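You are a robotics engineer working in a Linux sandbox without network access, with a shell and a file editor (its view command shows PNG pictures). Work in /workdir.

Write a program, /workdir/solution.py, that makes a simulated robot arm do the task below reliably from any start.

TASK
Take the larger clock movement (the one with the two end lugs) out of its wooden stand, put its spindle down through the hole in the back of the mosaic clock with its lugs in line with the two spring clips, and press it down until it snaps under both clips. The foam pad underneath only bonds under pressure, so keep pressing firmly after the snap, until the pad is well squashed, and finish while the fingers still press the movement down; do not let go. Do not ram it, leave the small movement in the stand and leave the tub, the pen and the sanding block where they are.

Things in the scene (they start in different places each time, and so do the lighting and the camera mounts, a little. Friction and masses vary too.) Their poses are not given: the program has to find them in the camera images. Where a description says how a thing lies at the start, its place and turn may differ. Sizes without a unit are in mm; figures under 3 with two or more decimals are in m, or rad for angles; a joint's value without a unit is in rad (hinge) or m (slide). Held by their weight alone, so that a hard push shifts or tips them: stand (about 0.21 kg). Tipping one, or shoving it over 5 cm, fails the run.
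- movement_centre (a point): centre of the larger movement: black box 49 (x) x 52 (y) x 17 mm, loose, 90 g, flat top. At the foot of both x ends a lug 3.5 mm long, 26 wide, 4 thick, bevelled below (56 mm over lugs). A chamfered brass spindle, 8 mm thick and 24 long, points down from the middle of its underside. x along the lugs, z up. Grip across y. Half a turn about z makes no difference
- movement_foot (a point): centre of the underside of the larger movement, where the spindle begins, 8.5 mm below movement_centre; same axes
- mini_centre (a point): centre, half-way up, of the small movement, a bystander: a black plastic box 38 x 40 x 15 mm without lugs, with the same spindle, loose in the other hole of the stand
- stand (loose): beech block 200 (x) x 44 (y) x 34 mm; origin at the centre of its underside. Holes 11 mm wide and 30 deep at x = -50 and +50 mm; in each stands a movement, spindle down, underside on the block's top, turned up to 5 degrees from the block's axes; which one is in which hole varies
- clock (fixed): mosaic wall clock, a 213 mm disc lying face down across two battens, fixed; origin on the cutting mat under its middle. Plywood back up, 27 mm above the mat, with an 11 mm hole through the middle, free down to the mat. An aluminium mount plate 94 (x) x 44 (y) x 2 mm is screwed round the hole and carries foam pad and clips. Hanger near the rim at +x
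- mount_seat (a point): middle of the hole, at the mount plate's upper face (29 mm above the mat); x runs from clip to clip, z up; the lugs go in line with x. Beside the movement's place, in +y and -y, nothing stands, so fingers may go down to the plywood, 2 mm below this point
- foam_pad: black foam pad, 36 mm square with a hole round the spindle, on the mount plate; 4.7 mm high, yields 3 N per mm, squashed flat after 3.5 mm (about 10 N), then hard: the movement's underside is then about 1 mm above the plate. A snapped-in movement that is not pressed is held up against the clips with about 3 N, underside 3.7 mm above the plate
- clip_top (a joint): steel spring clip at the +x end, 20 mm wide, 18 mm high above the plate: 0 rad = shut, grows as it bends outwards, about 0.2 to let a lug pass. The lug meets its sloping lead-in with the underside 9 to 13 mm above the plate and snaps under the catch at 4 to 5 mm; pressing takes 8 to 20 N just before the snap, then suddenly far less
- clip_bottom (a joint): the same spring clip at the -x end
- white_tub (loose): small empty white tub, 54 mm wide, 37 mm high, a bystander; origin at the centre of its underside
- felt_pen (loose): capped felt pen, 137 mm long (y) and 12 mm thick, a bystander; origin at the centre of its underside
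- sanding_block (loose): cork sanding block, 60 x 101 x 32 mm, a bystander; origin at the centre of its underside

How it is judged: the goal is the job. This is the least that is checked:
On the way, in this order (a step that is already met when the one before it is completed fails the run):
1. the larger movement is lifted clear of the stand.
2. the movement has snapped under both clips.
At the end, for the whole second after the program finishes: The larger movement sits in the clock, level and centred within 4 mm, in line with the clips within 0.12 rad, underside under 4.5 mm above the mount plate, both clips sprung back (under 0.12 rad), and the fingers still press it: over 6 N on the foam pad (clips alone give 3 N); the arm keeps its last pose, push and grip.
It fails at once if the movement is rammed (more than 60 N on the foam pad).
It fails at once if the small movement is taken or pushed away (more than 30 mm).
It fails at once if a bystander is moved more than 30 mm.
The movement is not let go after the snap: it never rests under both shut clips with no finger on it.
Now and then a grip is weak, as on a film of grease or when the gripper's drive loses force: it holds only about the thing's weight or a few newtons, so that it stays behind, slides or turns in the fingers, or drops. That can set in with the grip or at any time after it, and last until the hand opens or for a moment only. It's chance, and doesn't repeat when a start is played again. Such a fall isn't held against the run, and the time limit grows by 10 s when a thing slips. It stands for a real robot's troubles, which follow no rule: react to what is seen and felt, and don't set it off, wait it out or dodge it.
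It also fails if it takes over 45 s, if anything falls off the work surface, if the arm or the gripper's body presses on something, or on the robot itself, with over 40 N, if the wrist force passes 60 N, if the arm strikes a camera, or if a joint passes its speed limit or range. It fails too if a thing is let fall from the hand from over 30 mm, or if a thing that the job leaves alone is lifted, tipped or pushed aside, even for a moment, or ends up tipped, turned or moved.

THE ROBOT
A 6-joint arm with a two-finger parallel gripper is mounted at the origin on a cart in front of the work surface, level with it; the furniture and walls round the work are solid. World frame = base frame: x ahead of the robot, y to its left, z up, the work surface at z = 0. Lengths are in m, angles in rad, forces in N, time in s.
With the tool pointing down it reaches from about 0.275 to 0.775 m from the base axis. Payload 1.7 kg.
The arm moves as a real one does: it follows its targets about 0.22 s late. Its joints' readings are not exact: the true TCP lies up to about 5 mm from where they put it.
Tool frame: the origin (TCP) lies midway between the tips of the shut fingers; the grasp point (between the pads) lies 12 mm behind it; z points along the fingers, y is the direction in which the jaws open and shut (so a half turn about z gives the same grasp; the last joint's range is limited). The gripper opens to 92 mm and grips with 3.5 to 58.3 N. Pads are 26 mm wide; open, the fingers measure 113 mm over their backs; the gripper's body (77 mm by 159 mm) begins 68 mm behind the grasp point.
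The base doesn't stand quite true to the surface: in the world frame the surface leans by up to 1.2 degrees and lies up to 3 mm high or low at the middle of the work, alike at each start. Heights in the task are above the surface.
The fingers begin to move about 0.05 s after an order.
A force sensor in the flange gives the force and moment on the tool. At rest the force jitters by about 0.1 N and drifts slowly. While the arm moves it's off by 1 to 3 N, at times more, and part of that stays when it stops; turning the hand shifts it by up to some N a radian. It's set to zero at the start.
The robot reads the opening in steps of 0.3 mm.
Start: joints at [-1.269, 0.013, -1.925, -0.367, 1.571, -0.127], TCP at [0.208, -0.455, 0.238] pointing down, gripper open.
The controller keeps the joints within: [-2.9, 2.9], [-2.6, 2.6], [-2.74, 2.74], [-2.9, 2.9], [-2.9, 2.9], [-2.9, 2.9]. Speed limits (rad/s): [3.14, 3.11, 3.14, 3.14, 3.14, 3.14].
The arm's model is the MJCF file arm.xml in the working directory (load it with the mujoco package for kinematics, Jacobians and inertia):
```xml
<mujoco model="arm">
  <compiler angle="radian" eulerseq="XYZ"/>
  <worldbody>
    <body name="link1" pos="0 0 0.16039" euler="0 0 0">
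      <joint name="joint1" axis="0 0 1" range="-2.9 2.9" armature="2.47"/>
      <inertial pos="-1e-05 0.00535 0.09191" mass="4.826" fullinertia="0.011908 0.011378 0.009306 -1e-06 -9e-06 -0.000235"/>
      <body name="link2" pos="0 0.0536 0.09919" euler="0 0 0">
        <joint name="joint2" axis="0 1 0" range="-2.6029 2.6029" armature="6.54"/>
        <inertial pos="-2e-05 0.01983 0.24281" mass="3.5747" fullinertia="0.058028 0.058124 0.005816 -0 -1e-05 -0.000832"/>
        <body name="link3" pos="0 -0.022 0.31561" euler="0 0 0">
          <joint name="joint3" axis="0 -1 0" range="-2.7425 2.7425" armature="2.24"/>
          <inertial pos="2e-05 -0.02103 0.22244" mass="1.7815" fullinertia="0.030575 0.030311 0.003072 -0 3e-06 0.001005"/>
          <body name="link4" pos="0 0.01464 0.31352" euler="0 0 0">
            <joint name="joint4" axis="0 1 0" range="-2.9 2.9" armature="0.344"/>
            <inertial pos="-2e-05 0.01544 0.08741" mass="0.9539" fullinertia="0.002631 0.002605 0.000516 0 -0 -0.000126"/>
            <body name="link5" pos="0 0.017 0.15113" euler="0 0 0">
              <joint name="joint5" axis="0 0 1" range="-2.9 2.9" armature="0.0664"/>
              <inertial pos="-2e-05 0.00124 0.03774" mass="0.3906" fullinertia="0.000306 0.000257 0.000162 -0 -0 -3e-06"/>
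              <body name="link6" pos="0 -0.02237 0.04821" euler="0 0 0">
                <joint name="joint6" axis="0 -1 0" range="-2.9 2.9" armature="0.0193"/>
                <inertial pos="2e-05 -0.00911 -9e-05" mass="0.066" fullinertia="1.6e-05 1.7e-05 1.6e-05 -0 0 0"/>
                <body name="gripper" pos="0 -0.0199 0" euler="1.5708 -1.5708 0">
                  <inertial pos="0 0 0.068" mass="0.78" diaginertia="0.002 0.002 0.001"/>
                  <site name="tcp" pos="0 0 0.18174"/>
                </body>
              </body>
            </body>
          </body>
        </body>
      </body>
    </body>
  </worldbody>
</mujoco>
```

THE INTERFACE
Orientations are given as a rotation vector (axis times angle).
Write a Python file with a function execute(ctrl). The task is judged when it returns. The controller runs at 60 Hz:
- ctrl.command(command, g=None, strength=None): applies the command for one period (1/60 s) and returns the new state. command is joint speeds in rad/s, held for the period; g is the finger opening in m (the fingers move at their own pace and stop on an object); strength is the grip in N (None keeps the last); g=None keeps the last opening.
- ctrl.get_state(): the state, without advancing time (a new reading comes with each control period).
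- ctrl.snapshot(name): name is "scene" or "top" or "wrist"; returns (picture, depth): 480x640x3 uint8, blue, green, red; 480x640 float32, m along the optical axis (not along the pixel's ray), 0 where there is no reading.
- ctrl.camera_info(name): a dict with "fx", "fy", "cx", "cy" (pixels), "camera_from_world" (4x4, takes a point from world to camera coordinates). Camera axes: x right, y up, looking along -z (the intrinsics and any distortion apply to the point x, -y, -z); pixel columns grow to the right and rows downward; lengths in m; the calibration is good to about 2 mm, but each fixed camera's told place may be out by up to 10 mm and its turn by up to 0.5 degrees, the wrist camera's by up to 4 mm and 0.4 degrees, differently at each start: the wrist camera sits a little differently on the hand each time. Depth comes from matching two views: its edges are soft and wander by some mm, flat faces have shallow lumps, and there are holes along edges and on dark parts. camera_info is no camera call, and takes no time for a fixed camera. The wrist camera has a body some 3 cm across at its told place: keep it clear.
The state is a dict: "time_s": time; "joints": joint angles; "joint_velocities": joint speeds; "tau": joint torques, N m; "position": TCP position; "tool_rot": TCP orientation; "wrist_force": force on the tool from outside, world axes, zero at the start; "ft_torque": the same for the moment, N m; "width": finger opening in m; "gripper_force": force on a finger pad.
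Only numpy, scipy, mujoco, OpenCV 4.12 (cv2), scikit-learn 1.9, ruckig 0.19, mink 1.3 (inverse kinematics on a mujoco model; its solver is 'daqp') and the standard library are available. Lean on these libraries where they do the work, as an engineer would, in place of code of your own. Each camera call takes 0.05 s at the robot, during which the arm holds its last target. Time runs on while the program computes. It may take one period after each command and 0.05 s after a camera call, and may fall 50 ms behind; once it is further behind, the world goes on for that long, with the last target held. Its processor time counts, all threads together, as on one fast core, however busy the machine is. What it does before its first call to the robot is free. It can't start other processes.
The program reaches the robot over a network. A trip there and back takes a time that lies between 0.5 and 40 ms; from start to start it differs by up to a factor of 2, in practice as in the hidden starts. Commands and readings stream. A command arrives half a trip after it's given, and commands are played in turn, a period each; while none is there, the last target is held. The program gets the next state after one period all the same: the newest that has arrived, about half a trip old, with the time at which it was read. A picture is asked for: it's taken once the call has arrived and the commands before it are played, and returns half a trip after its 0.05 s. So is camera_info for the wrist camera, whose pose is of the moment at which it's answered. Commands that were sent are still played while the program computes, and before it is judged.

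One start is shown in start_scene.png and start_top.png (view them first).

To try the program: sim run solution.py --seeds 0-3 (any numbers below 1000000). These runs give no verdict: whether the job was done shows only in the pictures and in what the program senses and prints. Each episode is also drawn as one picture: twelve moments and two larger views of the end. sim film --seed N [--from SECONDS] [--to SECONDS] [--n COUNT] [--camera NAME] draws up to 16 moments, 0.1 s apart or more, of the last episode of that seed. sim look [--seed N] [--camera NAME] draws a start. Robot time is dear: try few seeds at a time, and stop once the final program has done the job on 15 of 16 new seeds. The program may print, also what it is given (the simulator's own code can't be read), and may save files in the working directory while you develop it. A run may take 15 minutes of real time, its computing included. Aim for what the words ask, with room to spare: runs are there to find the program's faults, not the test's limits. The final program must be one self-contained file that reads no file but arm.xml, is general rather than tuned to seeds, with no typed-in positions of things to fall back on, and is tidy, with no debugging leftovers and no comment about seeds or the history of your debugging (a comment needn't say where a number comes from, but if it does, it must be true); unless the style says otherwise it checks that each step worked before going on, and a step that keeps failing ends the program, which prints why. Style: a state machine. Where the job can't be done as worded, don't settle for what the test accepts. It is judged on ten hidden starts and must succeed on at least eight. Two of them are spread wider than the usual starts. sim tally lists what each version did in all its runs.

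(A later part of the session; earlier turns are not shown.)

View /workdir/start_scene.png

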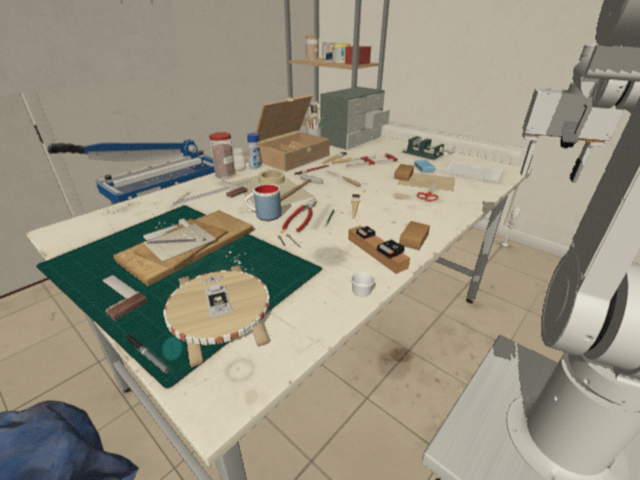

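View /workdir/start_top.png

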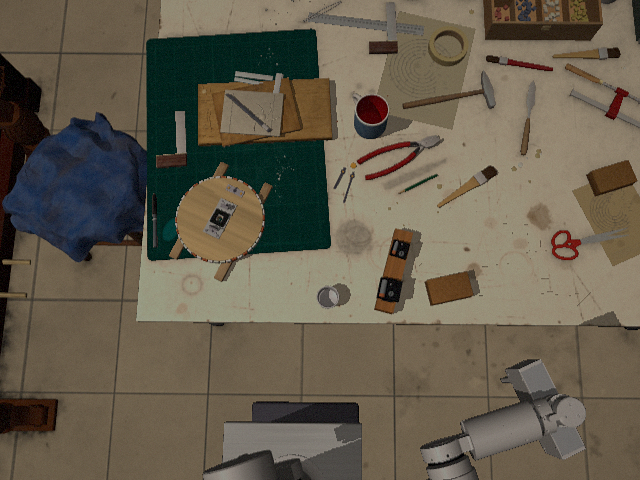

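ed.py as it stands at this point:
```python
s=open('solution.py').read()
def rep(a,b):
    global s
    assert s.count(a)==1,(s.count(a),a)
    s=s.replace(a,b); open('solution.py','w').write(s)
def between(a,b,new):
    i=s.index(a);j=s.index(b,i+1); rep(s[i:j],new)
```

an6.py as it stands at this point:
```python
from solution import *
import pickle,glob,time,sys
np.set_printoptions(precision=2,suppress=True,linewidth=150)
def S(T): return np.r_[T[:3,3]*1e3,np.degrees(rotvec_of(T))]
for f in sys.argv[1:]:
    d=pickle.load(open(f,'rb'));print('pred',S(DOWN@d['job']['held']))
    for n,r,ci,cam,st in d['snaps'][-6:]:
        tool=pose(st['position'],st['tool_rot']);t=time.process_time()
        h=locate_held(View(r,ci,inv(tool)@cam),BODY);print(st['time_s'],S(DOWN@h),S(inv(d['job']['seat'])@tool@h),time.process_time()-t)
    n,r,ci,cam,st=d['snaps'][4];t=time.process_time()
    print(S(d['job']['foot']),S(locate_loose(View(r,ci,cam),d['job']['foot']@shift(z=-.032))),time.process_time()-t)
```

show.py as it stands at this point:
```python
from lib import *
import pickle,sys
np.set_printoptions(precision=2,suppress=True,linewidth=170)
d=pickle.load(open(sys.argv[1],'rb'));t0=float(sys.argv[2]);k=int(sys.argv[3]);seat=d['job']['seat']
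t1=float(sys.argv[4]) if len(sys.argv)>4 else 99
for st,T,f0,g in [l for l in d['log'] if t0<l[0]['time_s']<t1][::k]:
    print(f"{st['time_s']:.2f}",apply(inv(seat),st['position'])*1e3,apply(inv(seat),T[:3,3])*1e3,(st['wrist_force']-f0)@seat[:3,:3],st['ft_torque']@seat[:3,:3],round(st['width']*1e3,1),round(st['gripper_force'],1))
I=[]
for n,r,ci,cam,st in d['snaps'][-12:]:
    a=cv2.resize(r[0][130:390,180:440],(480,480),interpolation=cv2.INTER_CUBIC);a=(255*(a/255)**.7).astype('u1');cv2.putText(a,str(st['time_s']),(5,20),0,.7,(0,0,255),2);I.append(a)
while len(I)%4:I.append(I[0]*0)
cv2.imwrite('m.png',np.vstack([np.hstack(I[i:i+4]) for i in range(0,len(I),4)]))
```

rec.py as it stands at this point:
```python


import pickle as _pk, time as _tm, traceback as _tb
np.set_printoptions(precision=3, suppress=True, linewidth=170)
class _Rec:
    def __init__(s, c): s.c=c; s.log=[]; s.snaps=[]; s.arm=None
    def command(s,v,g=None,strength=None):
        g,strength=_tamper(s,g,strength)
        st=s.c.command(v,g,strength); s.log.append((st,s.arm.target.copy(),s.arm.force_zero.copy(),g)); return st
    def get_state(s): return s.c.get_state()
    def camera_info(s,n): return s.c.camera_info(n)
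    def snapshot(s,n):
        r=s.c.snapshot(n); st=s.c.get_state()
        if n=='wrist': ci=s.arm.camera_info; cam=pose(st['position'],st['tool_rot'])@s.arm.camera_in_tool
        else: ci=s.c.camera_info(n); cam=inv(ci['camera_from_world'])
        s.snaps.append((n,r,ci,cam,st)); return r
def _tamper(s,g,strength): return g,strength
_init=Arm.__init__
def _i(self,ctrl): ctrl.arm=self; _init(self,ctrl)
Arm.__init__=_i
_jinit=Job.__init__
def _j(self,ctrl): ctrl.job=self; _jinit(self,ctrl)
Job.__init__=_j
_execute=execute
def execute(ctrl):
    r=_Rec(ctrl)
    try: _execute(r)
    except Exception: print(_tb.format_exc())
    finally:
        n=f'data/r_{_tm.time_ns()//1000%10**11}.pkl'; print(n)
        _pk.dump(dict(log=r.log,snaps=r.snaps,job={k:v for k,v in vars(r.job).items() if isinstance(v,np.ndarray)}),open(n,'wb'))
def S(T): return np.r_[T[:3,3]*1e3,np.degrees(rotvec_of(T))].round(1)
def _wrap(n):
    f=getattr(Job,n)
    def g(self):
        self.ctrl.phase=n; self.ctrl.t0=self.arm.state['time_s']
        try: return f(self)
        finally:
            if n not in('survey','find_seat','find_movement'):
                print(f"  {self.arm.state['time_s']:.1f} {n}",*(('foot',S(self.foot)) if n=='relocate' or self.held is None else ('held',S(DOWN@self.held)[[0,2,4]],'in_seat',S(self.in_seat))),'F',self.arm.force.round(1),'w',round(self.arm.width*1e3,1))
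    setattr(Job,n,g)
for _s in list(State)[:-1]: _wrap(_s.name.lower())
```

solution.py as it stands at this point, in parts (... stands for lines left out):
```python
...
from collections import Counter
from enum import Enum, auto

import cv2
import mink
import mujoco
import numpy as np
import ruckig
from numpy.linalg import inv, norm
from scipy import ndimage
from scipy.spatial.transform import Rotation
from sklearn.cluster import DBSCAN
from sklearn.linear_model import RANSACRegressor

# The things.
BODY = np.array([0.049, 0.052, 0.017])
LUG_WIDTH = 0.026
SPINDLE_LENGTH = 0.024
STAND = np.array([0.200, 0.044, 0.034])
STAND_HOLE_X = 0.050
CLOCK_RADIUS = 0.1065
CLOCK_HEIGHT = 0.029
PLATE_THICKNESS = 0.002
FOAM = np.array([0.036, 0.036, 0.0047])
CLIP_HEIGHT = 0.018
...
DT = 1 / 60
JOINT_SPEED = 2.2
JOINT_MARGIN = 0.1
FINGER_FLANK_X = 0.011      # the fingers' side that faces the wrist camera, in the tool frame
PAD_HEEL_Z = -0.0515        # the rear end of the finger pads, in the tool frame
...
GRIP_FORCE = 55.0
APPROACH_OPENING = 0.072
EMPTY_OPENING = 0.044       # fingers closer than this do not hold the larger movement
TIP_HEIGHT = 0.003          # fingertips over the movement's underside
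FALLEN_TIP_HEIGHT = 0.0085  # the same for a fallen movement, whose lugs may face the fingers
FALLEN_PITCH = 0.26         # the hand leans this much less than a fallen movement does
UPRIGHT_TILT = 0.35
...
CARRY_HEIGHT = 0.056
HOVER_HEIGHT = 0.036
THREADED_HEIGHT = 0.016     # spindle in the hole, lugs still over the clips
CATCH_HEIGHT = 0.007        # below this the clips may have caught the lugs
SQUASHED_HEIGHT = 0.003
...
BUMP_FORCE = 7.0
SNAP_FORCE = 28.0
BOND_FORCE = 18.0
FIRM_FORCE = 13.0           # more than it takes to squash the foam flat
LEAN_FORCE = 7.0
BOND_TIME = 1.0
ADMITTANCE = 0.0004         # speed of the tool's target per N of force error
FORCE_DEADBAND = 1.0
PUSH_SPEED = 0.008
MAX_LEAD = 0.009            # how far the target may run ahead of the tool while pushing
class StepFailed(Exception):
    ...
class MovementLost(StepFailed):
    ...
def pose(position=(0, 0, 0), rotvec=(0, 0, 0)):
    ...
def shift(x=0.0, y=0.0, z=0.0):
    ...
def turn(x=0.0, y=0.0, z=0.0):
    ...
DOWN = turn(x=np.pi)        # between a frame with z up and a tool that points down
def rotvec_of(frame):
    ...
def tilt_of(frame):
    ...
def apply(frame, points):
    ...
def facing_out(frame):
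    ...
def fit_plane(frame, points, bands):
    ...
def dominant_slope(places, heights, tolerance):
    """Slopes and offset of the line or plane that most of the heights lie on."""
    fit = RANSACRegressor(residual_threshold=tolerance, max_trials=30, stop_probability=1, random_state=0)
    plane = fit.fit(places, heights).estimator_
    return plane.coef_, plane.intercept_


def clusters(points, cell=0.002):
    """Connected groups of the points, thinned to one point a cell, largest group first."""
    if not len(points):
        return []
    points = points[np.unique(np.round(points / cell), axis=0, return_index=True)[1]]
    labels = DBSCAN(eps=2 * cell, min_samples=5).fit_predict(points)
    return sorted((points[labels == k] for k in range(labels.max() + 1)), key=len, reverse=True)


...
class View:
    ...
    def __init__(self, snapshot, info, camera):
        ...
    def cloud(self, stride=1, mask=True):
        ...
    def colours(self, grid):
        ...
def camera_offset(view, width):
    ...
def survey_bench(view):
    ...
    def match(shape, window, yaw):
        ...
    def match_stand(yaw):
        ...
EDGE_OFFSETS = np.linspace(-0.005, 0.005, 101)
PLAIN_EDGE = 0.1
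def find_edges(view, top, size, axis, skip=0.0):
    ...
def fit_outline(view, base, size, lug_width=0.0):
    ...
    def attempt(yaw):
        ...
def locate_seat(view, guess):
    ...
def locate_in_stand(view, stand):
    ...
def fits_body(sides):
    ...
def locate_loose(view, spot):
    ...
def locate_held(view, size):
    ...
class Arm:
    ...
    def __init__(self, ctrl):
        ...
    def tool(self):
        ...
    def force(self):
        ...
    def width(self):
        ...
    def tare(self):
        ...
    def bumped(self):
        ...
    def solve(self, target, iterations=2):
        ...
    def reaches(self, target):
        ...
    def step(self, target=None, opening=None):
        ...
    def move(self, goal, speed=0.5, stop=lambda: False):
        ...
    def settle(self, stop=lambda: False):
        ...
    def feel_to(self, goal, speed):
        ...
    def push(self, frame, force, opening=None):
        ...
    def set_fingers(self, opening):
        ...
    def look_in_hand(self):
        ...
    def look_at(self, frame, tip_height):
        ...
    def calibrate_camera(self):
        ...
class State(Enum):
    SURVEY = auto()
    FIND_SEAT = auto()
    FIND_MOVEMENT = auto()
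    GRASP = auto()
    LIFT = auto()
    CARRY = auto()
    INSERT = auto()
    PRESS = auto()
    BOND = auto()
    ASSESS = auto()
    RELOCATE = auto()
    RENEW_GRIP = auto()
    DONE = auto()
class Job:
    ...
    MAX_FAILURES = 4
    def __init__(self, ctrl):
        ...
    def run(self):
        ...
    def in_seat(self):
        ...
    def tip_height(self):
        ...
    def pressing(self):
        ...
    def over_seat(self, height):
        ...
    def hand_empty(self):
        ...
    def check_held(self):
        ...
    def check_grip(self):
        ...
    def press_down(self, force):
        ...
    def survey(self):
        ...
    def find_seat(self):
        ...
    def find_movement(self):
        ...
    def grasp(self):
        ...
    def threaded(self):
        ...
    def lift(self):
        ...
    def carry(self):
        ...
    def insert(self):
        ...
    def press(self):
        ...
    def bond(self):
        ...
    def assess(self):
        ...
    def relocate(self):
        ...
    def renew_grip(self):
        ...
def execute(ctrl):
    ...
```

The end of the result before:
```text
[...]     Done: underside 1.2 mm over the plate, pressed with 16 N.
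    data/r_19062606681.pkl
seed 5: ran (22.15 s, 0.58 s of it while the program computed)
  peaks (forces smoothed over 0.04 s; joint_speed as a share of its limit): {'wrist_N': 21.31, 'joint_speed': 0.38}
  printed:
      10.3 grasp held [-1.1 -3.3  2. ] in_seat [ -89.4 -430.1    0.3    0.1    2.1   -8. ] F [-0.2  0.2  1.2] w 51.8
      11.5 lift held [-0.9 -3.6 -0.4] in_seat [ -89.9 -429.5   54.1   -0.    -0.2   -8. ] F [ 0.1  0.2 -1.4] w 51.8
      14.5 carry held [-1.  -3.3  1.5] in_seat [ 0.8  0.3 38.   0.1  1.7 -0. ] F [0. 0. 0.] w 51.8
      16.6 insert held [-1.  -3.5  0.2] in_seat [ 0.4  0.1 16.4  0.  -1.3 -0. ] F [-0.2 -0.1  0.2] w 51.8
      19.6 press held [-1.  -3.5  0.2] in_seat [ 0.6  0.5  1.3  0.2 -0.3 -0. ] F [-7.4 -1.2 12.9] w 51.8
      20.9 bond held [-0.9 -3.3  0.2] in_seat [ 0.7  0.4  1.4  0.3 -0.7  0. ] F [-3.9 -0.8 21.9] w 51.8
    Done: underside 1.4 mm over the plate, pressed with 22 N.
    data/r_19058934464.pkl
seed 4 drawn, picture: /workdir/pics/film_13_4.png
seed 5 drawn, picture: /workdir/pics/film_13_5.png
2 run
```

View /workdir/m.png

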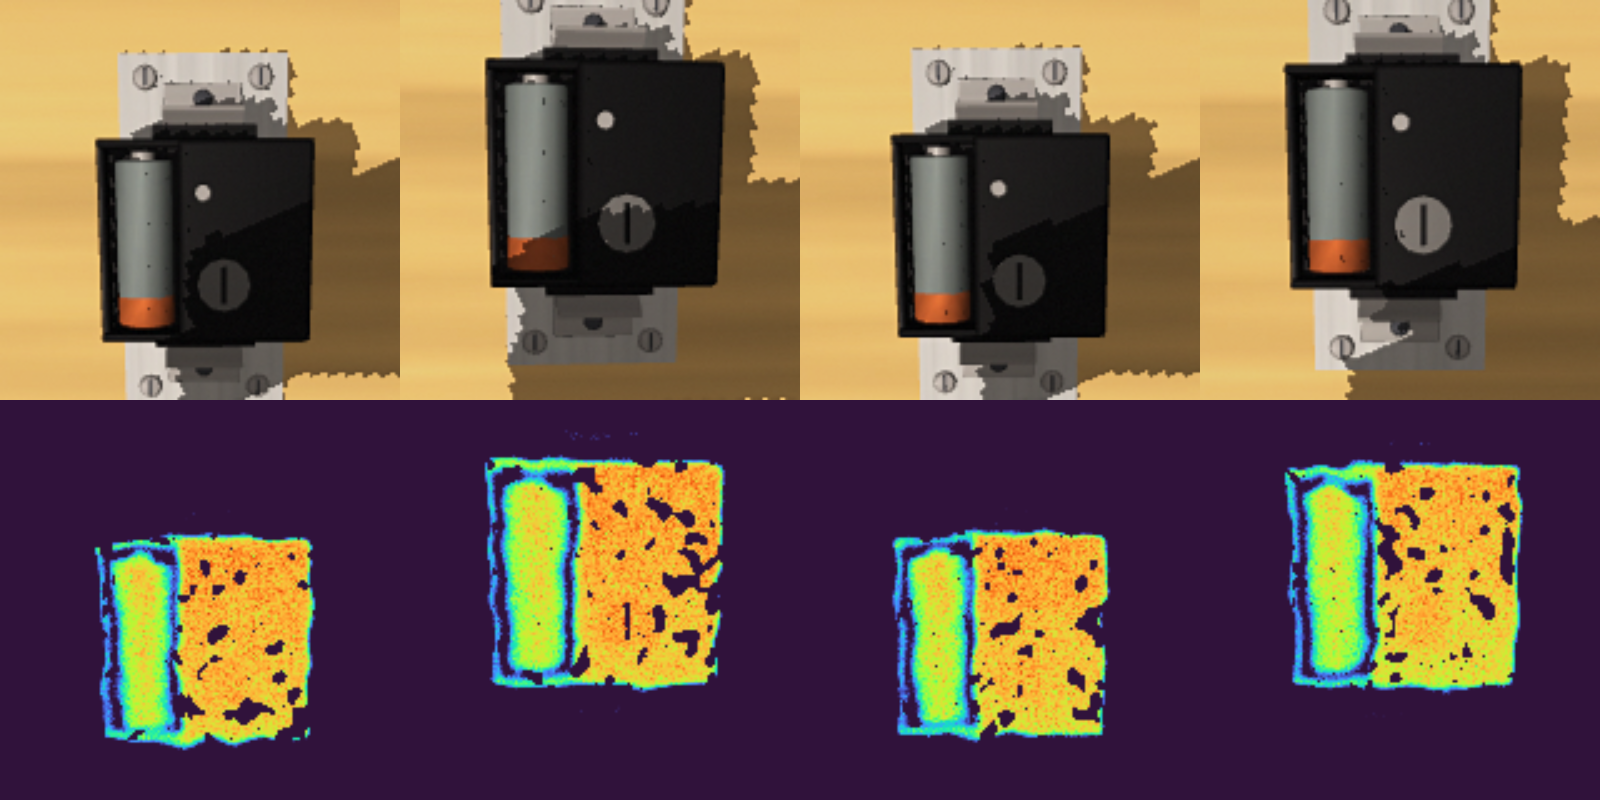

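```bash
cd /workdir; python3 - <<'E'
from ed import *
between("    fit = RANSACRegressor","\n\ndef clusters",'''    ransac = RANSACRegressor(residual_threshold=tolerance, max_trials=25, stop_probability=1, random_state=0)
    rough = ransac.fit(places, heights).estimator_
    fine = optimize.least_squares(lambda p: places @ p[:-1] + p[-1] - heights, [*rough.coef_, rough.intercept_],
                                  loss="arctan", f_scale=tolerance, x_scale="jac", max_nfev=20).x
    return fine[:-1], fine[-1]
''')
rep("from scipy import ndimage","from scipy import ndimage, optimize")
E
OMP_NUM_THREADS=1 OPENBLAS_NUM_THREADS=1 python3 an6.py data/r_17277* 
python3 show.py data/r_19058934464.pkl 18.6 6
python3 - <<'E'
s=open('/workdir/rec.py').read()
s=s.replace("    try: _execute(r)\n","""    try:
        _execute(r); F=[]
        for _ in range(75): r.arm.step(); F.append(r.job.pressing)
        print('after',np.round(F[::12],1))
""")
s=s.replace("def _tamper(s,g,strength): return g,strength","""MODE=None
def _tamper(s,g,strength):
    t=s.arm.state['time_s']; on=getattr(s,'on',None)
    if not MODE or on=='over': return g,strength
    kind,phase,when=MODE
    if on is None and s.phase==phase and t-s.t0>when: on=s.on=t; print('inject',t)
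    if on is None: return g,strength
    if kind=='drop':
        if t-on<.15: return .056,strength
        s.on='over'; return (0 if g is None else g),strength
    if s.arm.width>.058: s.on='over'; return g,strength
    return g,3.5""")
open('/workdir/rec.py','w').write(s)
E
cat > t.sh <<'E'
cat solution.py rec.py > dev.py; echo "MODE=$2" >> dev.py; sim run dev.py --seeds $1
E
bash t.sh 6 "('drop','carry',.75)"; bash t.sh 7 "('weak','bond',.2)"
```

```text
pred [-0.68  0.33 -3.74  0.05  0.11  0.  ]
10.1083 [-0.96 -0.   -3.61 -0.    0.64 -0.  ] [  -0.86 -323.61    2.66    0.01    0.79   32.44] 0.09557802100000012
11.1917 [-0.82 -0.   -3.59 -0.    0.44 -0.  ] [  -1.47 -323.13   46.31    0.09    0.75   32.47] 0.059424056999999975
13.2417 [-0.85 -0.   -3.63 -0.    0.51 -0.  ] [ 0.2   0.18 34.02  0.04  0.44 -0.01] 0.060367351000000014
14.8583 [-0.92 -0.   -3.65 -0.    0.65 -0.  ] [ 0.05  0.22 17.1   0.03  0.59  0.  ] 0.06168572399999994
20.4167 [-0.95 -0.   -3.57 -0.    0.66 -0.  ] [ 0.83  0.83  1.44  0.18  0.38 -0.  ] 0.0697399700000001
22.4667 [-1.   -0.   -3.56 -0.    0.85 -0.  ] [ 0.79  0.82  1.47  0.18  0.56 -0.  ] 0.06409697000000003
[ 469.31 -152.11   32.69    0.57   -0.53    4.94] [ 468.94 -154.42   32.36   -1.62    1.52   92.43] 0.12376311300000009
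pred [-0.45  0.19 -3.64  0.04  0.08 -0.  ]
10.475 [-0.38 -0.   -3.89 -0.    0.34 -0.  ] [-162.79 -307.7     0.86    0.44    0.11  -29.22] 0.08225243400000015
11.5583 [-0.3  -0.   -3.8  -0.    0.75 -0.  ] [-162.91 -307.3    44.88    0.58    0.58  -29.2 ] 0.07469900000000007
13.6667 [-0.31 -0.   -3.92 -0.    0.47 -0.  ] [ 1.15 -0.31 34.23 -0.04  0.31 -0.  ] 0.07001624499999992
15.2833 [-0.24 -0.   -3.86 -0.    0.56 -0.  ] [ 0.57 -0.1  16.82 -0.02  0.49 -0.  ] 0.08962371799999991
20.8333 [-0.37 -0.   -3.76 -0.    0.77 -0.  ] [ 1.59 -0.34  1.33 -0.1   0.41  0.  ] 0.08929631100000002
22.8833 [-0.37 -0.   -3.82 -0.    0.67 -0.  ] [ 1.57 -0.34  1.24 -0.09  0.31  0.  ] 0.09152038400000007
[ 597.27 -147.08   35.35    0.51   -0.65   -3.27] [ 598.11 -148.03   34.9     0.24   -0.24   -3.09] 0.17430819300000033
18.61 [1.5  0.39 9.11] [ 0.49 -0.    6.51] [-1.77  0.1   1.35] [-0.12  0.43  0.13] 51.8 55.0
18.71 [1.35 0.34 7.96] [ 0.46 -0.    5.71] [ 1.03  0.86 -4.87] [-0.02  0.11  0.15] 51.8 55.0
18.81 [1.42 0.39 7.36] [ 0.45 -0.    4.91] [-2.79 -1.12  3.26] [-0.42  0.73  0.12] 51.8 55.0
18.91 [1.5  0.44 7.14] [ 0.38 -0.    4.11] [-3.53 -1.11  4.55] [-0.41  0.79  0.11] 51.8 55.0
19.01 [1.49 0.43 6.5 ] [ 0.28 -0.01  3.31] [-4.04 -1.44  6.07] [-0.45  0.89  0.1 ] 51.8 55.0
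19.11 [1.52 0.42 5.87] [ 0.16 -0.03  2.88] [-4.34 -2.02  7.88] [-0.57  1.1   0.12] 51.8 55.0
19.21 [1.55 0.45 5.45] [ 0.01 -0.06  2.52] [-6.03 -2.24  9.37] [-0.69  1.31  0.12] 51.8 55.0
19.31 [1.53 0.46 5.13] [-0.19 -0.12  2.22] [-6.38 -2.38 10.43] [-0.71  1.46  0.13] 51.8 55.0
19.41 [1.55 0.43 4.93] [-0.41 -0.18  1.95] [-6.46 -2.55 11.09] [-0.7   1.43  0.12] 51.8 55.0
19.51 [1.57 0.45 4.9 ] [-0.62 -0.23  1.71] [-6.98 -2.83 12.04] [-0.75  1.54  0.1 ] 51.8 55.0
19.61 [1.56 0.43 4.87] [-0.84 -0.3   1.52] [-6.87 -2.95 12.94] [-0.78  1.54  0.13] 51.8 55.0
19.71 [1.55 0.42 4.85] [-1.07 -0.37  1.36] [-6.4  -2.64 13.72] [-0.79  1.54  0.11] 51.8 55.0
19.81 [1.53 0.44 4.84] [-1.3  -0.44  1.24] [-6.38 -2.7  14.97] [-0.78  1.52  0.11] 51.8 55.0
19.91 [1.54 0.42 4.82] [-1.52 -0.51  1.16] [-6.06 -2.69 15.75] [-0.77  1.48  0.11] 51.8 55.0
20.01 [1.53 0.44 4.82] [-1.72 -0.58  1.1 ] [-6.3  -3.15 16.34] [-0.74  1.44  0.11] 51.8 55.0
20.11 [1.57 0.43 4.86] [-1.92 -0.65  1.08] [-5.84 -2.86 17.34] [-0.73  1.38  0.13] 51.8 55.0
20.21 [1.54 0.45 4.84] [-2.11 -0.72  1.08] [-5.35 -2.3  18.25] [-0.71  1.33  0.13] 51.8 55.0
20.31 [1.53 0.43 4.79] [-2.28 -0.77  1.08] [-5.12 -2.13 18.94] [-0.69  1.27  0.13] 51.8 55.0
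20.41 [1.49 0.41 4.75] [-2.44 -0.81  1.09] [-4.88 -1.95 19.37] [-0.66  1.2   0.13] 51.8 55.0
20.51 [1.54 0.41 4.79] [-2.59 -0.85  1.12] [-4.44 -1.88 19.99] [-0.62  1.1   0.1 ] 51.8 55.0
20.61 [1.52 0.44 4.81] [-2.72 -0.89  1.17] [-3.77 -1.31 20.91] [-0.59  1.06  0.11] 51.8 55.0
20.82 [1.5  0.43 4.78] [-2.83 -0.92  1.26] [-3.25 -1.66 22.04] [-0.55  0.94  0.12] 51.8 55.0
seed 6: ran (41.22 s, 1.12 s of it while the program computed)
  peaks (forces smoothed over 0.04 s; joint_speed as a share of its limit): {'wrist_N': 8.82, 'joint_speed': 0.53}
  printed:
      9.9 grasp held [-1.1 -3.   0.3] in_seat [-126.  -275.5    1.6    0.1    0.2    3.6] F [-0.5  0.3  1.5] w 51.8
      11.4 lift held [-1.  -3.   0.4] in_seat [-126.2 -275.1   55.4    0.1    0.4    3.5] F [-0.2  0.2 -1.7] w 51.8
    inject 12.1833
      12.5 carry held [-1.  -3.   0.4] in_seat [ -57.2 -131.    59.4    0.1   -0.2    1.7] F [ 0.1  0.3 -0.3] w 43.4
    12.5 s: CARRY failed: the movement has slipped out of the fingers
      16.4 relocate foot [499.1  39.9  -0.5   0.2  -0.5  34.4] F [-1.7 -2.4  0. ] w 72.1
      19.1 grasp held [-1.  -3.   0.4] in_seat [ -98.6 -114.5  -12.1    0.     0.4   41.4] F [-0.2 -0.4  0.3] w 72.1
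    19.1 s: GRASP failed: the open fingers touched something
      22.9 relocate foot [499.1  39.8  -0.7  -0.   -0.6  34.2] F [ 0.2  0.5 -0.1] w 72.1
      25.6 grasp held [-1.  -3.   0.4] in_seat [ -98.6 -114.6  -12.5   -0.2    0.4   41.2] F [ 0.6 -0.4 -0.4] w 72.1
    25.6 s: GRASP failed: the open fingers touched something
      29.4 relocate foot [499.1  39.8  -0.6  -0.1  -0.4  34.3] F [-0.3  0.5  0.2] w 72.1
      32.1 grasp held [-1.  -3.   0.4] in_seat [ -98.5 -114.6  -12.3   -0.2    0.6   41.3] F [0.3 1.  0. ] w 72.1
    32.1 s: GRASP failed: the open fingers touched something
      35.9 relocate foot [499.1  39.8  -0.7  -0.   -0.6  34.4] F [ 0.5  0.5 -0.2] w 72.1
      38.6 grasp held [-1.  -3.   0.4] in_seat [ -98.6 -114.6  -12.1   -0.2    0.4   41.3] F [-0.1  0.2 -0.8] w 72.1
    38.6 s: GRASP failed: the open fingers touched something
    Stopping, the job is not done: GRASP keeps failing.
    after [-0.5  0.2 -0.2 -0.2 -0.3 -0.3 -0.3]
    data/r_19371304628.pkl
seed 6 drawn, picture: /workdir/pics/film_14_6.png
1 run
seed 7: ran (31.72 s, 0.92 s of it while the program computed)
  peaks (forces smoothed over 0.04 s; joint_speed as a share of its limit): {'wrist_N': 20.99, 'joint_speed': 0.48}
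  printed:
      10.2 grasp held [-0.6 -3.   0.3] in_seat [  51.  -349.3    0.5   -0.1    0.2   26.4] F [-0.4  0.3  1.3] w 51.8
      11.4 lift held [-0.5 -3.1  0.3] in_seat [  50.5 -349.    54.5   -0.1    0.4   26.4] F [ 0.2 -0.2 -1.6] w 51.8
      14.1 carry held [-0.6 -3.   0.4] in_seat [ 0.6  0.3 37.4  0.1  0.  -0. ] F [0. 0. 0.] w 51.8
      16.1 insert held [-0.5 -3.   0.4] in_seat [ 0.4  0.2 16.7  0.  -0.1 -0. ] F [-0.3  0.3  0.5] w 51.8
      18.9 press held [-0.5 -3.   0.4] in_seat [ 0.6  0.5  1.6  0.1 -0.3  0. ] F [-7.8 -1.5 13.1] w 51.8
    inject 19.125
      20.1 bond held [-0.2  0.8  1.3] in_seat [ 0.   0.3  1.8  0.2  0.6 -0. ] F [0.7 1.1 8.1] w 52.1
    20.1 s: BOND failed: the pressure on the foam did not hold
      20.6 assess held [0.1 1.9 1. ] in_seat [0.3 0.3 2.6 0.2 0.2 0. ] F [0.7 1.1 8. ] w 52.1
      26.7 renew_grip held [ 2.4  0.5 -0.3] in_seat [-0.4  2.5  4.5 -0.5 -0.1  0.1] F [ 4.8 -2.7 -9.1] w 52.1
      27.9 press held [ 2.4  0.5 -0.3] in_seat [ 0.3  2.3  2.6  0.2 -0.2  0.1] F [-6.4  0.7 13.2] w 52.1
      29.1 bond held [2.4 0.5 0.1] in_seat [ 0.5  2.3  2.4  0.4 -0.1  0.1] F [-3.7  1.4 21.8] w 52.1
    Done: underside 2.4 mm over the plate, pressed with 22 N.
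    after [21.8 19.8 19.5 19.5 19.4 19.4 19.4]
    data/r_19415405380.pkl
seed 7 drawn, picture: /workdir/pics/film_15_7.png
1 run
```

```bash
cd /workdir; python3 show.py data/r_19415405380.pkl 20.4 8 27; python3 - <<'E'
import pickle,cv2,numpy as np
d=pickle.load(open('data/r_19371304628.pkl','rb'))
I=[r[0] for n,r,ci,cam,st in d['snaps'] if 13<st['time_s']<17]
d=pickle.load(open('data/r_19415405380.pkl','rb'));I.append(d['snaps'][-1][1][0])
print('min gf',min(l[0]['gripper_force'] for l in d['log'] if l[0]['time_s']>18))
cv2.imwrite('m.png',np.hstack(I))
E
sim film --seed 6 --from 12.1 --to 13.2 --n 8 --camera wrist
```

View /workdir/m.png

```text
20.41 [0.23 0.3  0.66] [-1.35 -0.48 -1.01] [0.61 1.   7.72] [ 0.27 -0.09  0.02] 52.1 3.5
20.65 [0.23 0.31 0.66] [-1.35 -0.36 -0.59] [0.56 1.41 7.97] [ 0.25 -0.1   0.02] 52.1 3.5
20.78 [0.21 0.31 0.67] [-1.35  0.56  0.15] [0.96 0.23 7.95] [ 0.12 -0.18  0.04] 52.1 3.5
20.92 [0.21 0.32 0.68] [-1.34  1.43  0.9 ] [ 1.81 -0.01  7.81] [-0.08 -0.34  0.05] 52.1 3.5
21.05 [-0.24  0.32  0.33] [-1.26  2.26  1.63] [ 3.54 -1.16  6.98] [-0.12 -0.64  0.03] 52.1 3.5
21.18 [-0.39  0.37  0.29] [-1.15  3.03  2.31] [ 2.52 -2.97  6.97] [-0.51 -0.51  0.03] 52.1 3.5
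21.32 [-0.62  0.77  0.31] [-1.08  3.71  3.  ] [ 1.53 -3.87  6.57] [-0.68 -0.29  0.02] 52.1 3.5
21.45 [-0.87  1.39  0.46] [-1.06  4.36  3.66] [ 1.07 -3.6   6.4 ] [-0.71 -0.23  0.  ] 52.1 3.5
21.58 [-0.97  1.5   0.47] [-1.03  4.98  4.31] [ 1.65 -6.29  5.29] [-1.21 -0.32  0.01] 52.1 3.5
21.72 [-1.09  1.6   0.44] [-0.99  5.48  4.91] [ 1.89 -7.23  4.96] [-1.39 -0.36  0.03] 52.1 3.5
21.85 [-1.22  2.    0.57] [-0.94  5.95  5.49] [ 2.23 -7.22  4.65] [-1.37 -0.39  0.01] 52.7 3.5
21.98 [-1.34  2.32  0.65] [-0.88  6.42  6.04] [ 2.51 -6.92  3.73] [-1.38 -0.39  0.01] 53.7 3.5
22.12 [-1.45  2.73  1.05] [-0.82  6.9   6.57] [ 2.38 -7.38  3.17] [-1.37 -0.35  0.01] 54.3 3.5
22.25 [-1.55  3.16  1.4 ] [-0.77  7.37  7.05] [ 2.15 -7.19  2.6 ] [-1.38 -0.34  0.  ] 54.9 3.5
22.38 [-1.62  3.57  1.7 ] [-0.73  7.84  7.51] [ 1.55 -7.38  2.03] [-1.37 -0.34  0.01] 55.5 3.5
22.52 [-1.75  3.94  1.88] [-0.66  8.31  7.92] [ 2.68 -6.15  0.53] [-1.17 -0.48  0.04] 56.5 3.1
22.65 [-1.94  4.39  1.94] [-0.57  8.82  8.26] [ 3.17 -5.91 -0.8 ] [-1.1  -0.6   0.08] 57.1 2.9
22.78 [-2.02  4.69  2.06] [-0.44  9.34  8.52] [ 3.72 -6.25 -1.78] [-1.14 -0.61  0.07] 57.7 3.1
22.92 [-2.07  5.    2.21] [-0.3   9.86  8.74] [ 3.71 -6.66 -3.16] [-1.16 -0.58  0.07] 58.3 3.2
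23.05 [-2.12  5.38  2.38] [-0.18 10.34  8.9 ] [ 2.94 -6.98 -4.07] [-1.14 -0.54  0.07] 59.0 3.2
23.18 [-2.21  5.91  2.61] [-0.08 10.82  9.01] [ 2.35 -6.87 -3.98] [-1.11 -0.41  0.03] 59.9 3.2
23.32 [-2.2   6.38  2.86] [-0.   11.32  9.09] [ 1.91 -7.18 -5.32] [-1.14 -0.32  0.03] 60.8 3.3
23.45 [-2.26  6.86  3.07] [ 0.05 11.79  9.12] [ 1.55 -7.26 -5.84] [-1.14 -0.22  0.02] 61.8 3.3
23.58 [-2.28  7.36  3.34] [ 0.07 12.26  9.14] [ 0.72 -7.17 -5.87] [-1.12 -0.07  0.01] 62.7 3.2
23.72 [-2.21  7.95  3.71] [ 0.07 12.62  9.18] [ 0.34 -7.47 -5.24] [-1.16  0.01 -0.03] 63.6 3.3
23.85 [-2.14  8.17  3.9 ] [ 0.07 12.12  9.2 ] [ 1.05 -9.28 -5.44] [-1.54 -0.06 -0.03] 63.6 4.3
23.98 [-2.11  8.06  3.88] [ 0.07 11.52  9.24] [ 1.09 -9.8  -4.96] [-1.66 -0.14 -0.01] 63.3 4.5
24.12 [-2.11  8.05  3.88] [ 0.07 10.89  9.3 ] [ 1.43 -9.85 -4.67] [-1.7  -0.12 -0.02] 63.3 4.6
24.25 [-2.09  8.05  3.88] [ 0.08 10.26  9.36] [ 1.16 -9.47 -5.04] [-1.68 -0.1  -0.02] 63.3 4.6
24.38 [-2.07  8.07  3.95] [0.08 9.63 9.42] [ 1.22 -9.98 -4.74] [-1.68 -0.11 -0.02] 63.3 4.6
24.52 [-2.24  7.96  3.75] [0.11 9.01 9.5 ] [ 2.8  -9.23 -3.51] [-1.56 -0.46  0.02] 63.3 4.2
24.65 [-2.41  7.9   3.6 ] [0.2  8.43 9.66] [ 3.11 -8.11 -2.3 ] [-1.5  -0.54  0.07] 63.3 3.9
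24.78 [-2.61  7.79  3.75] [0.33 7.89 9.83] [ 3.76 -7.08 -3.45] [-1.16 -0.72  0.08] 63.3 3.2
24.92 [-2.74  7.53  3.87] [0.5  7.39 9.96] [ 4.86 -7.39 -3.85] [-1.24 -0.81  0.11] 62.7 3.3
25.05 [-2.79  7.19  3.91] [ 0.68  6.9  10.07] [ 3.94 -7.02 -4.11] [-1.12 -0.66  0.09] 62.1 3.1
25.18 [-2.79  6.77  3.92] [ 0.83  6.43 10.19] [ 2.99 -6.79 -3.84] [-1.13 -0.56  0.07] 61.2 3.1
25.32 [-2.75  6.26  3.91] [ 0.94  5.96 10.31] [ 2.72 -6.99 -3.91] [-1.16 -0.45  0.03] 60.2 3.2
25.45 [-2.71  5.76  3.93] [ 1.04  5.48 10.44] [ 2.43 -6.79 -3.22] [-1.19 -0.36  0.05] 59.0 3.3
25.58 [-2.7   5.25  3.95] [ 1.11  5.01 10.59] [ 1.93 -7.04 -3.  ] [-1.19 -0.35  0.05] 58.0 3.3
25.72 [-2.73  4.8   3.96] [ 1.17  4.53 10.73] [ 2.1  -6.62 -3.9 ] [-1.14 -0.33  0.03] 57.1 3.1
25.85 [-2.72  4.3   4.03] [ 1.23  4.06 10.84] [ 2.44 -6.4  -4.13] [-1.13 -0.34  0.04] 56.2 3.1
25.98 [-2.75  3.74  4.  ] [ 1.29  3.6  10.93] [ 2.22 -6.61 -4.41] [-1.19 -0.34  0.04] 54.9 3.3
26.12 [-2.73  3.21  4.01] [ 1.34  3.13 11.01] [ 2.14 -6.91 -4.91] [-1.2  -0.33  0.03] 54.0 3.3
26.25 [-2.74  2.72  4.04] [ 1.39  2.66 11.08] [ 2.03 -6.51 -5.18] [-1.06 -0.38  0.03] 53.0 4.2
26.38 [-2.77  2.58  4.05] [ 1.49  2.27 11.09] [ 4.5  -3.31 -7.88] [-0.45 -0.83  0.  ] 52.1 34.5
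26.52 [-2.79  2.51  4.05] [ 1.51  2.23 11.09] [ 5.58 -1.37 -9.71] [-0.07 -1.08 -0.02] 52.1 54.2
26.65 [-2.87  2.51  4.04] [ 1.51  2.23 11.09] [ 5.5  -1.14 -9.37] [-0.02 -1.04  0.01] 52.1 54.2
26.90 [-2.83  2.5   4.09] [0.33 1.57 8.99] [ 6.07 -1.51 -9.49] [-0.04 -1.1  -0.02] 52.1 54.2
min gf 2.9397650063037872
picture: /workdir/pics/part_0_6.png
```

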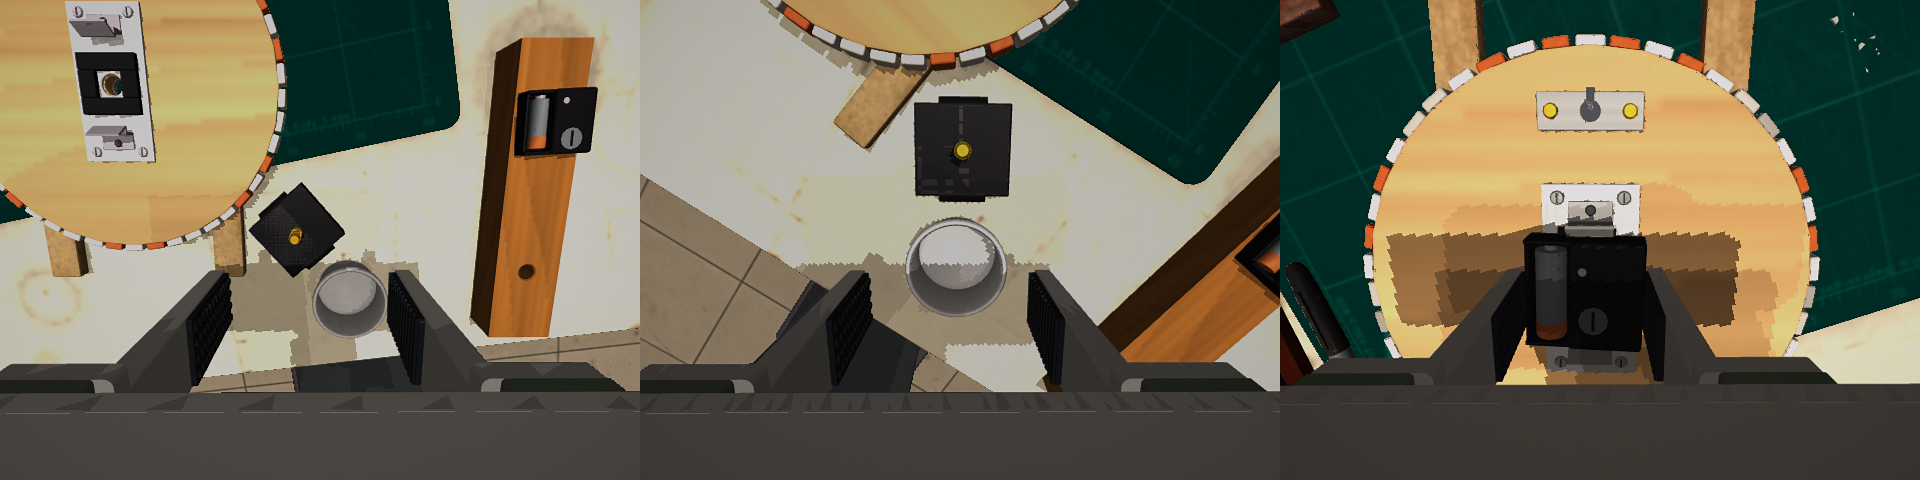

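View /workdir/pics/part_0_6.png

```bash
cd /workdir; bash t.sh 8-10 "('drop','carry',.7)"
```

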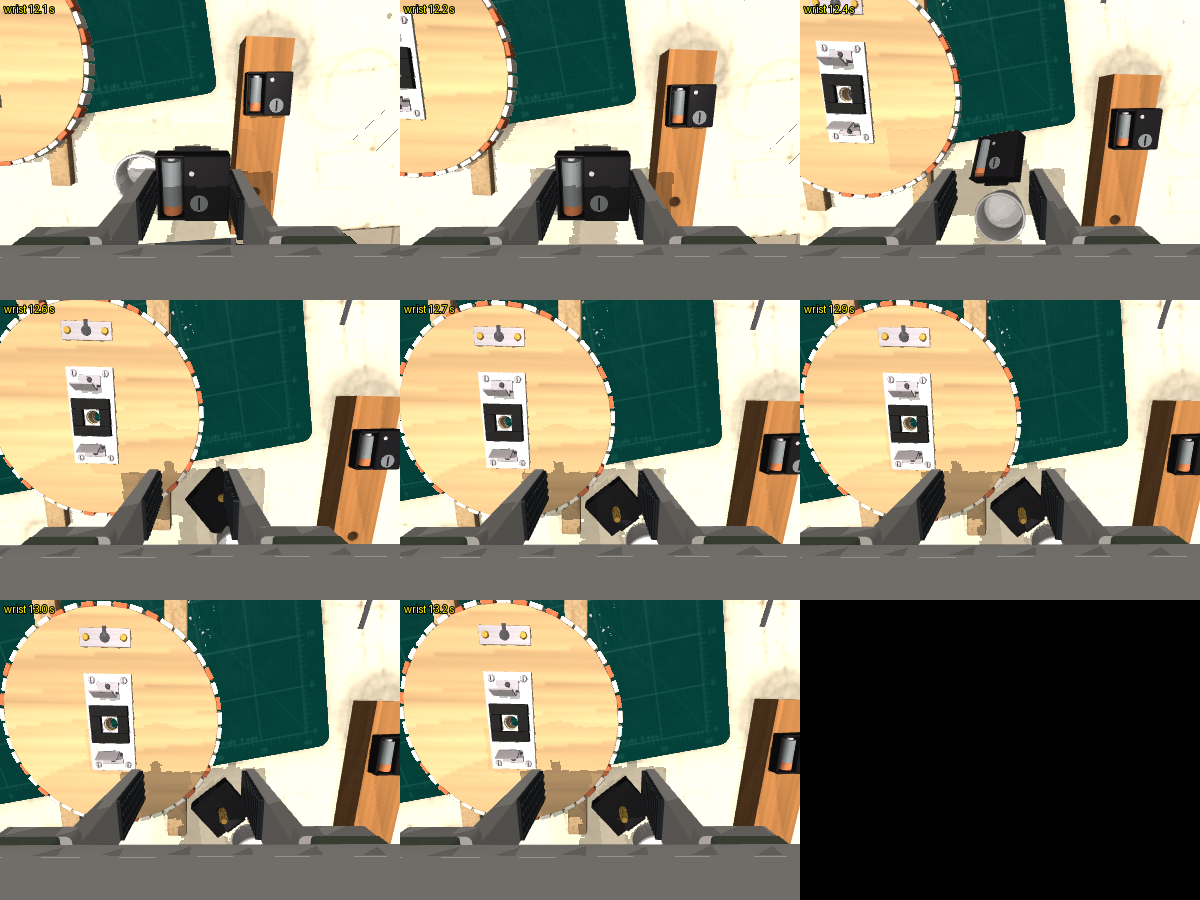

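```text
seed 8: ran (41.65 s, 1.25 s of it while the program computed)
  peaks (forces smoothed over 0.04 s; joint_speed as a share of its limit): {'wrist_N': 36.49, 'joint_speed': 0.7}
  printed:
      10.4 grasp held [-0.8 -4.2  0.7] in_seat [-235.5 -371.8   -1.2    0.1    0.9  -23.8] F [-0.2  0.1  1.6] w 51.5
      11.7 lift held [-0.8 -4.2  0.5] in_seat [-235.8 -371.1   54.5    0.1    0.7  -23.8] F [ 0.4 -0.1 -1.8] w 51.5
    inject 12.3667
      12.7 carry held [-0.8 -4.2  0.5] in_seat [-155.5 -247.1   58.7    0.     0.1  -15.8] F [ 0.3 -0.  -0.3] w 43.4
    12.7 s: CARRY failed: the movement has slipped out of the fingers
      14.9 relocate foot [439.9 -54.8   3.7 -10.4 -42.5  11.4] F [ 2.6  1.7 -0.6] w 72.1
      18.4 grasp held [-0.8 -4.2  0.5] in_seat [-234.8 -196.1  -11.9  -14.9  -24.4   -6.1] F [-0.3  0.1  0.2] w 72.1
    18.4 s: GRASP failed: the open fingers touched something
      20.6 relocate foot [504.5 -87.   17.2  -5.6 -44.5  -9.5] F [ 2.1 -0.4 -2.6] w 72.1
      23.9 grasp held [ -6.7 -11.8 -16.3] in_seat [-173.8 -251.1  -24.1  -12.2  -44.4  -25. ] F [-0.2  0.1  0.4] w 51.2
      25.4 lift held [  1.7  -9.4 -16.3] in_seat [-168.4 -253.6   61.1  -12.2  -44.3  -25.1] F [ 0.7  0.1 -1.4] w 51.2
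      27.9 carry held [  1.8  -9.5 -16.8] in_seat [ 0.6 -0.1 37.1 -0.  -0.6 -0. ] F [0. 0. 0.] w 51.2
      29.9 insert held [  2.1  -9.4 -16.4] in_seat [ 0.8  0.1 16.7  0.   0.3  0. ] F [-0.1 -0.1 -0.2] w 51.2
      32.9 relocate foot [595.1 203.7  44.5   0.2  -2.8  16.1] F [-0.4 -0.7  1.5] w 72.1
      35.7 grasp held [-0.8 -3.8  0.7] in_seat [ 0.4 -0.4  9.6  0.2 -1.6 -0.3] F [-0.6 -0.7  1.1] w 51.5
      37.8 press held [-0.8 -3.8  0.7] in_seat [ 0.6 -0.4  1.2 -0.1 -0.3 -0. ] F [-7.7 -5.7 13.2] w 51.5
      39.0 bond held [-0.8 -3.8  1.1] in_seat [ 0.6 -0.3  1.2 -0.1 -0.3 -0. ] F [-1.1 -3.7 17.1] w 51.5
    Done: underside 1.2 mm over the plate, pressed with 17 N.
    after [17.1 17.2 17.2 17.3 17.1 17.3 17.3]
    data/r_19484548502.pkl
seed 9: ran (36.98 s, 1.34 s of it while the program computed)
  peaks (forces smoothed over 0.04 s; joint_speed as a share of its limit): {'wrist_N': 20.91, 'joint_speed': 0.69}
  printed:
      10.3 grasp held [-0.6 -4.1  0.5] in_seat [-152.5 -270.1    0.9    0.4    0.4   -3.1] F [-0.5  0.   1.1] w 51.5
      11.5 lift held [-0.4 -4.1  0.5] in_seat [-152.7 -269.3   54.6    0.5    0.5   -3.1] F [-0.1 -0.3 -1.1] w 51.5
    inject 12.2583
      12.5 carry held [-0.4 -4.1  0.5] in_seat [ -80.1 -145.4   60.1    0.1   -0.2   -1.6] F [-0.3 -0.5 -0.5] w 43.4
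    12.5 s: CARRY failed: the movement has slipped out of the fingers
      14.8 relocate foot [595.4 -32.1  23.6 -32.  -36.5 -78.4] F [ 0.  -0.2 -0.3] w 72.1
      18.5 grasp held [ -9.9 -11.  -16.1] in_seat [ -85.1 -138.8  -18.2  -39.7  -33.   -92.8] F [-0.   0.1  0.7] w 48.4
      19.9 lift held [  2.9  -7.3 -16.6] in_seat [ -87.5 -148.    63.6  -40.1  -33.1  -92.7] F [ 0.4 -0.  -1.3] w 48.4
      22.0 carry held [  2.1  -7.6 -16.7] in_seat [  0.6   0.6  37.2  -0.1  -0.2 -90. ] F [0. 0. 0.] w 48.4
      23.9 insert held [  1.6  -7.9 -17.1] in_seat [  0.6  -0.   16.8  -0.2  -0.4 -90. ] F [ 1.7 -2.1  0.6] w 48.4
      27.8 relocate foot [637.  134.2  45.3  -1.1   1.2  15.7] F [-1.1  4.4  1.3] w 72.1
      30.6 grasp held [-0.9 -4.3 -0.2] in_seat [-0.8  0.9 10.  -0.7  1.9 -0.4] F [-0.3 -0.2  0.8] w 51.5
      33.2 press held [-0.9 -4.3 -0.2] in_seat [ 0.8 -0.2  0.8 -0.1 -0.4  0. ] F [-7.1 -1.4 12.9] w 51.5
      34.4 bond held [-0.9 -4.2  0.5] in_seat [ 0.7 -0.2  0.9 -0.1 -0.   0. ] F [-3.7 -0.1 20.1] w 51.5
    Done: underside 0.9 mm over the plate, pressed with 20 N.
    after [20.2 20.3 20.5 20.6 20.3 20.4 20.5]
    data/r_19479641362.pkl
seed 10: ran (32.86 s, 0.82 s of it while the program computed)
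  peaks (forces smoothed over 0.04 s; joint_speed as a share of its limit): {'wrist_N': 16.19, 'joint_speed': 0.52}
  printed:
      10.1 grasp held [-0.8 -3.7  0.2] in_seat [  21.  -332.7    1.5   -0.1    0.4   32.2] F [-0.5  0.3  1.3] w 51.8
      11.3 lift held [-1.1 -5.7  1.5] in_seat [  20.1 -332.4   52.6   -0.4    1.7   32.2] F [ 0.3 -0.1 -1.5] w 51.2
    inject 12.0333
      12.3 carry held [-1.1 -5.7  1.5] in_seat [  13.6 -181.8   59.3   -0.1    0.4   17.5] F [ 0.2 -1.1 -0.5] w 43.4
    12.3 s: CARRY failed: the movement has slipped out of the fingers
      14.5 relocate foot [597.3 -51.7  23.2 -29.1  36.8  73.1] F [-0.7  1.2 -0.3] w 72.1
      18.1 grasp held [  3.9 -12.3  19.3] in_seat [  16.1 -181.5  -16.1  -40.2   36.6   90.7] F [-0.3 -0.1  0.9] w 48.4
      19.5 lift held [-5.2 -9.1 19.3] in_seat [  16.5 -188.2   62.1  -40.    36.7   90.7] F [-0.1 -0.2 -1.1] w 48.4
      21.5 carry held [-5.1 -9.1 19.2] in_seat [ 0.8 -0.4 37.2 -0.  -0.1 89.9] F [0. 0. 0.] w 48.4
      23.6 insert held [-5.2 -9.2 19.3] in_seat [ 0.5  0.1 35.9 -0.1 -0.  90. ] F [ 0.1 -0.2 -0.1] w 48.4
    23.6 s: INSERT failed: the spindle did not go into the hole
      25.8 insert held [-5.2 -9.1 19.4] in_seat [ 0.3  0.3 36.  -0.1 -0.  90. ] F [ 0.1 -0.1 -0.2] w 48.4
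    25.8 s: INSERT failed: the spindle did not go into the hole
      27.9 insert held [-5.2 -9.1 19.3] in_seat [ 0.1  0.4 35.8  0.  -0.1 90. ] F [ 0.3 -0.1 -0. ] w 48.4
    27.9 s: INSERT failed: the spindle did not go into the hole
      30.2 insert held [-5.1 -9.2 19.3] in_seat [ 0.6 -0.2 36.  -0.1 -0.  90. ] F [-0.1 -0.   0.1] w 48.4
    30.2 s: INSERT failed: the spindle did not go into the hole
    Stopping, the job is not done: INSERT keeps failing.
    after [-0.  -0.1  0.1  0.1  0.2  0.2  0.1]
    data/r_19479170711.pkl
seed 8 drawn, picture: /workdir/pics/film_18_8.png
seed 9 drawn, picture: /workdir/pics/film_18_9.png
seed 10 drawn, picture: /workdir/pics/film_18_10.png
3 run
```

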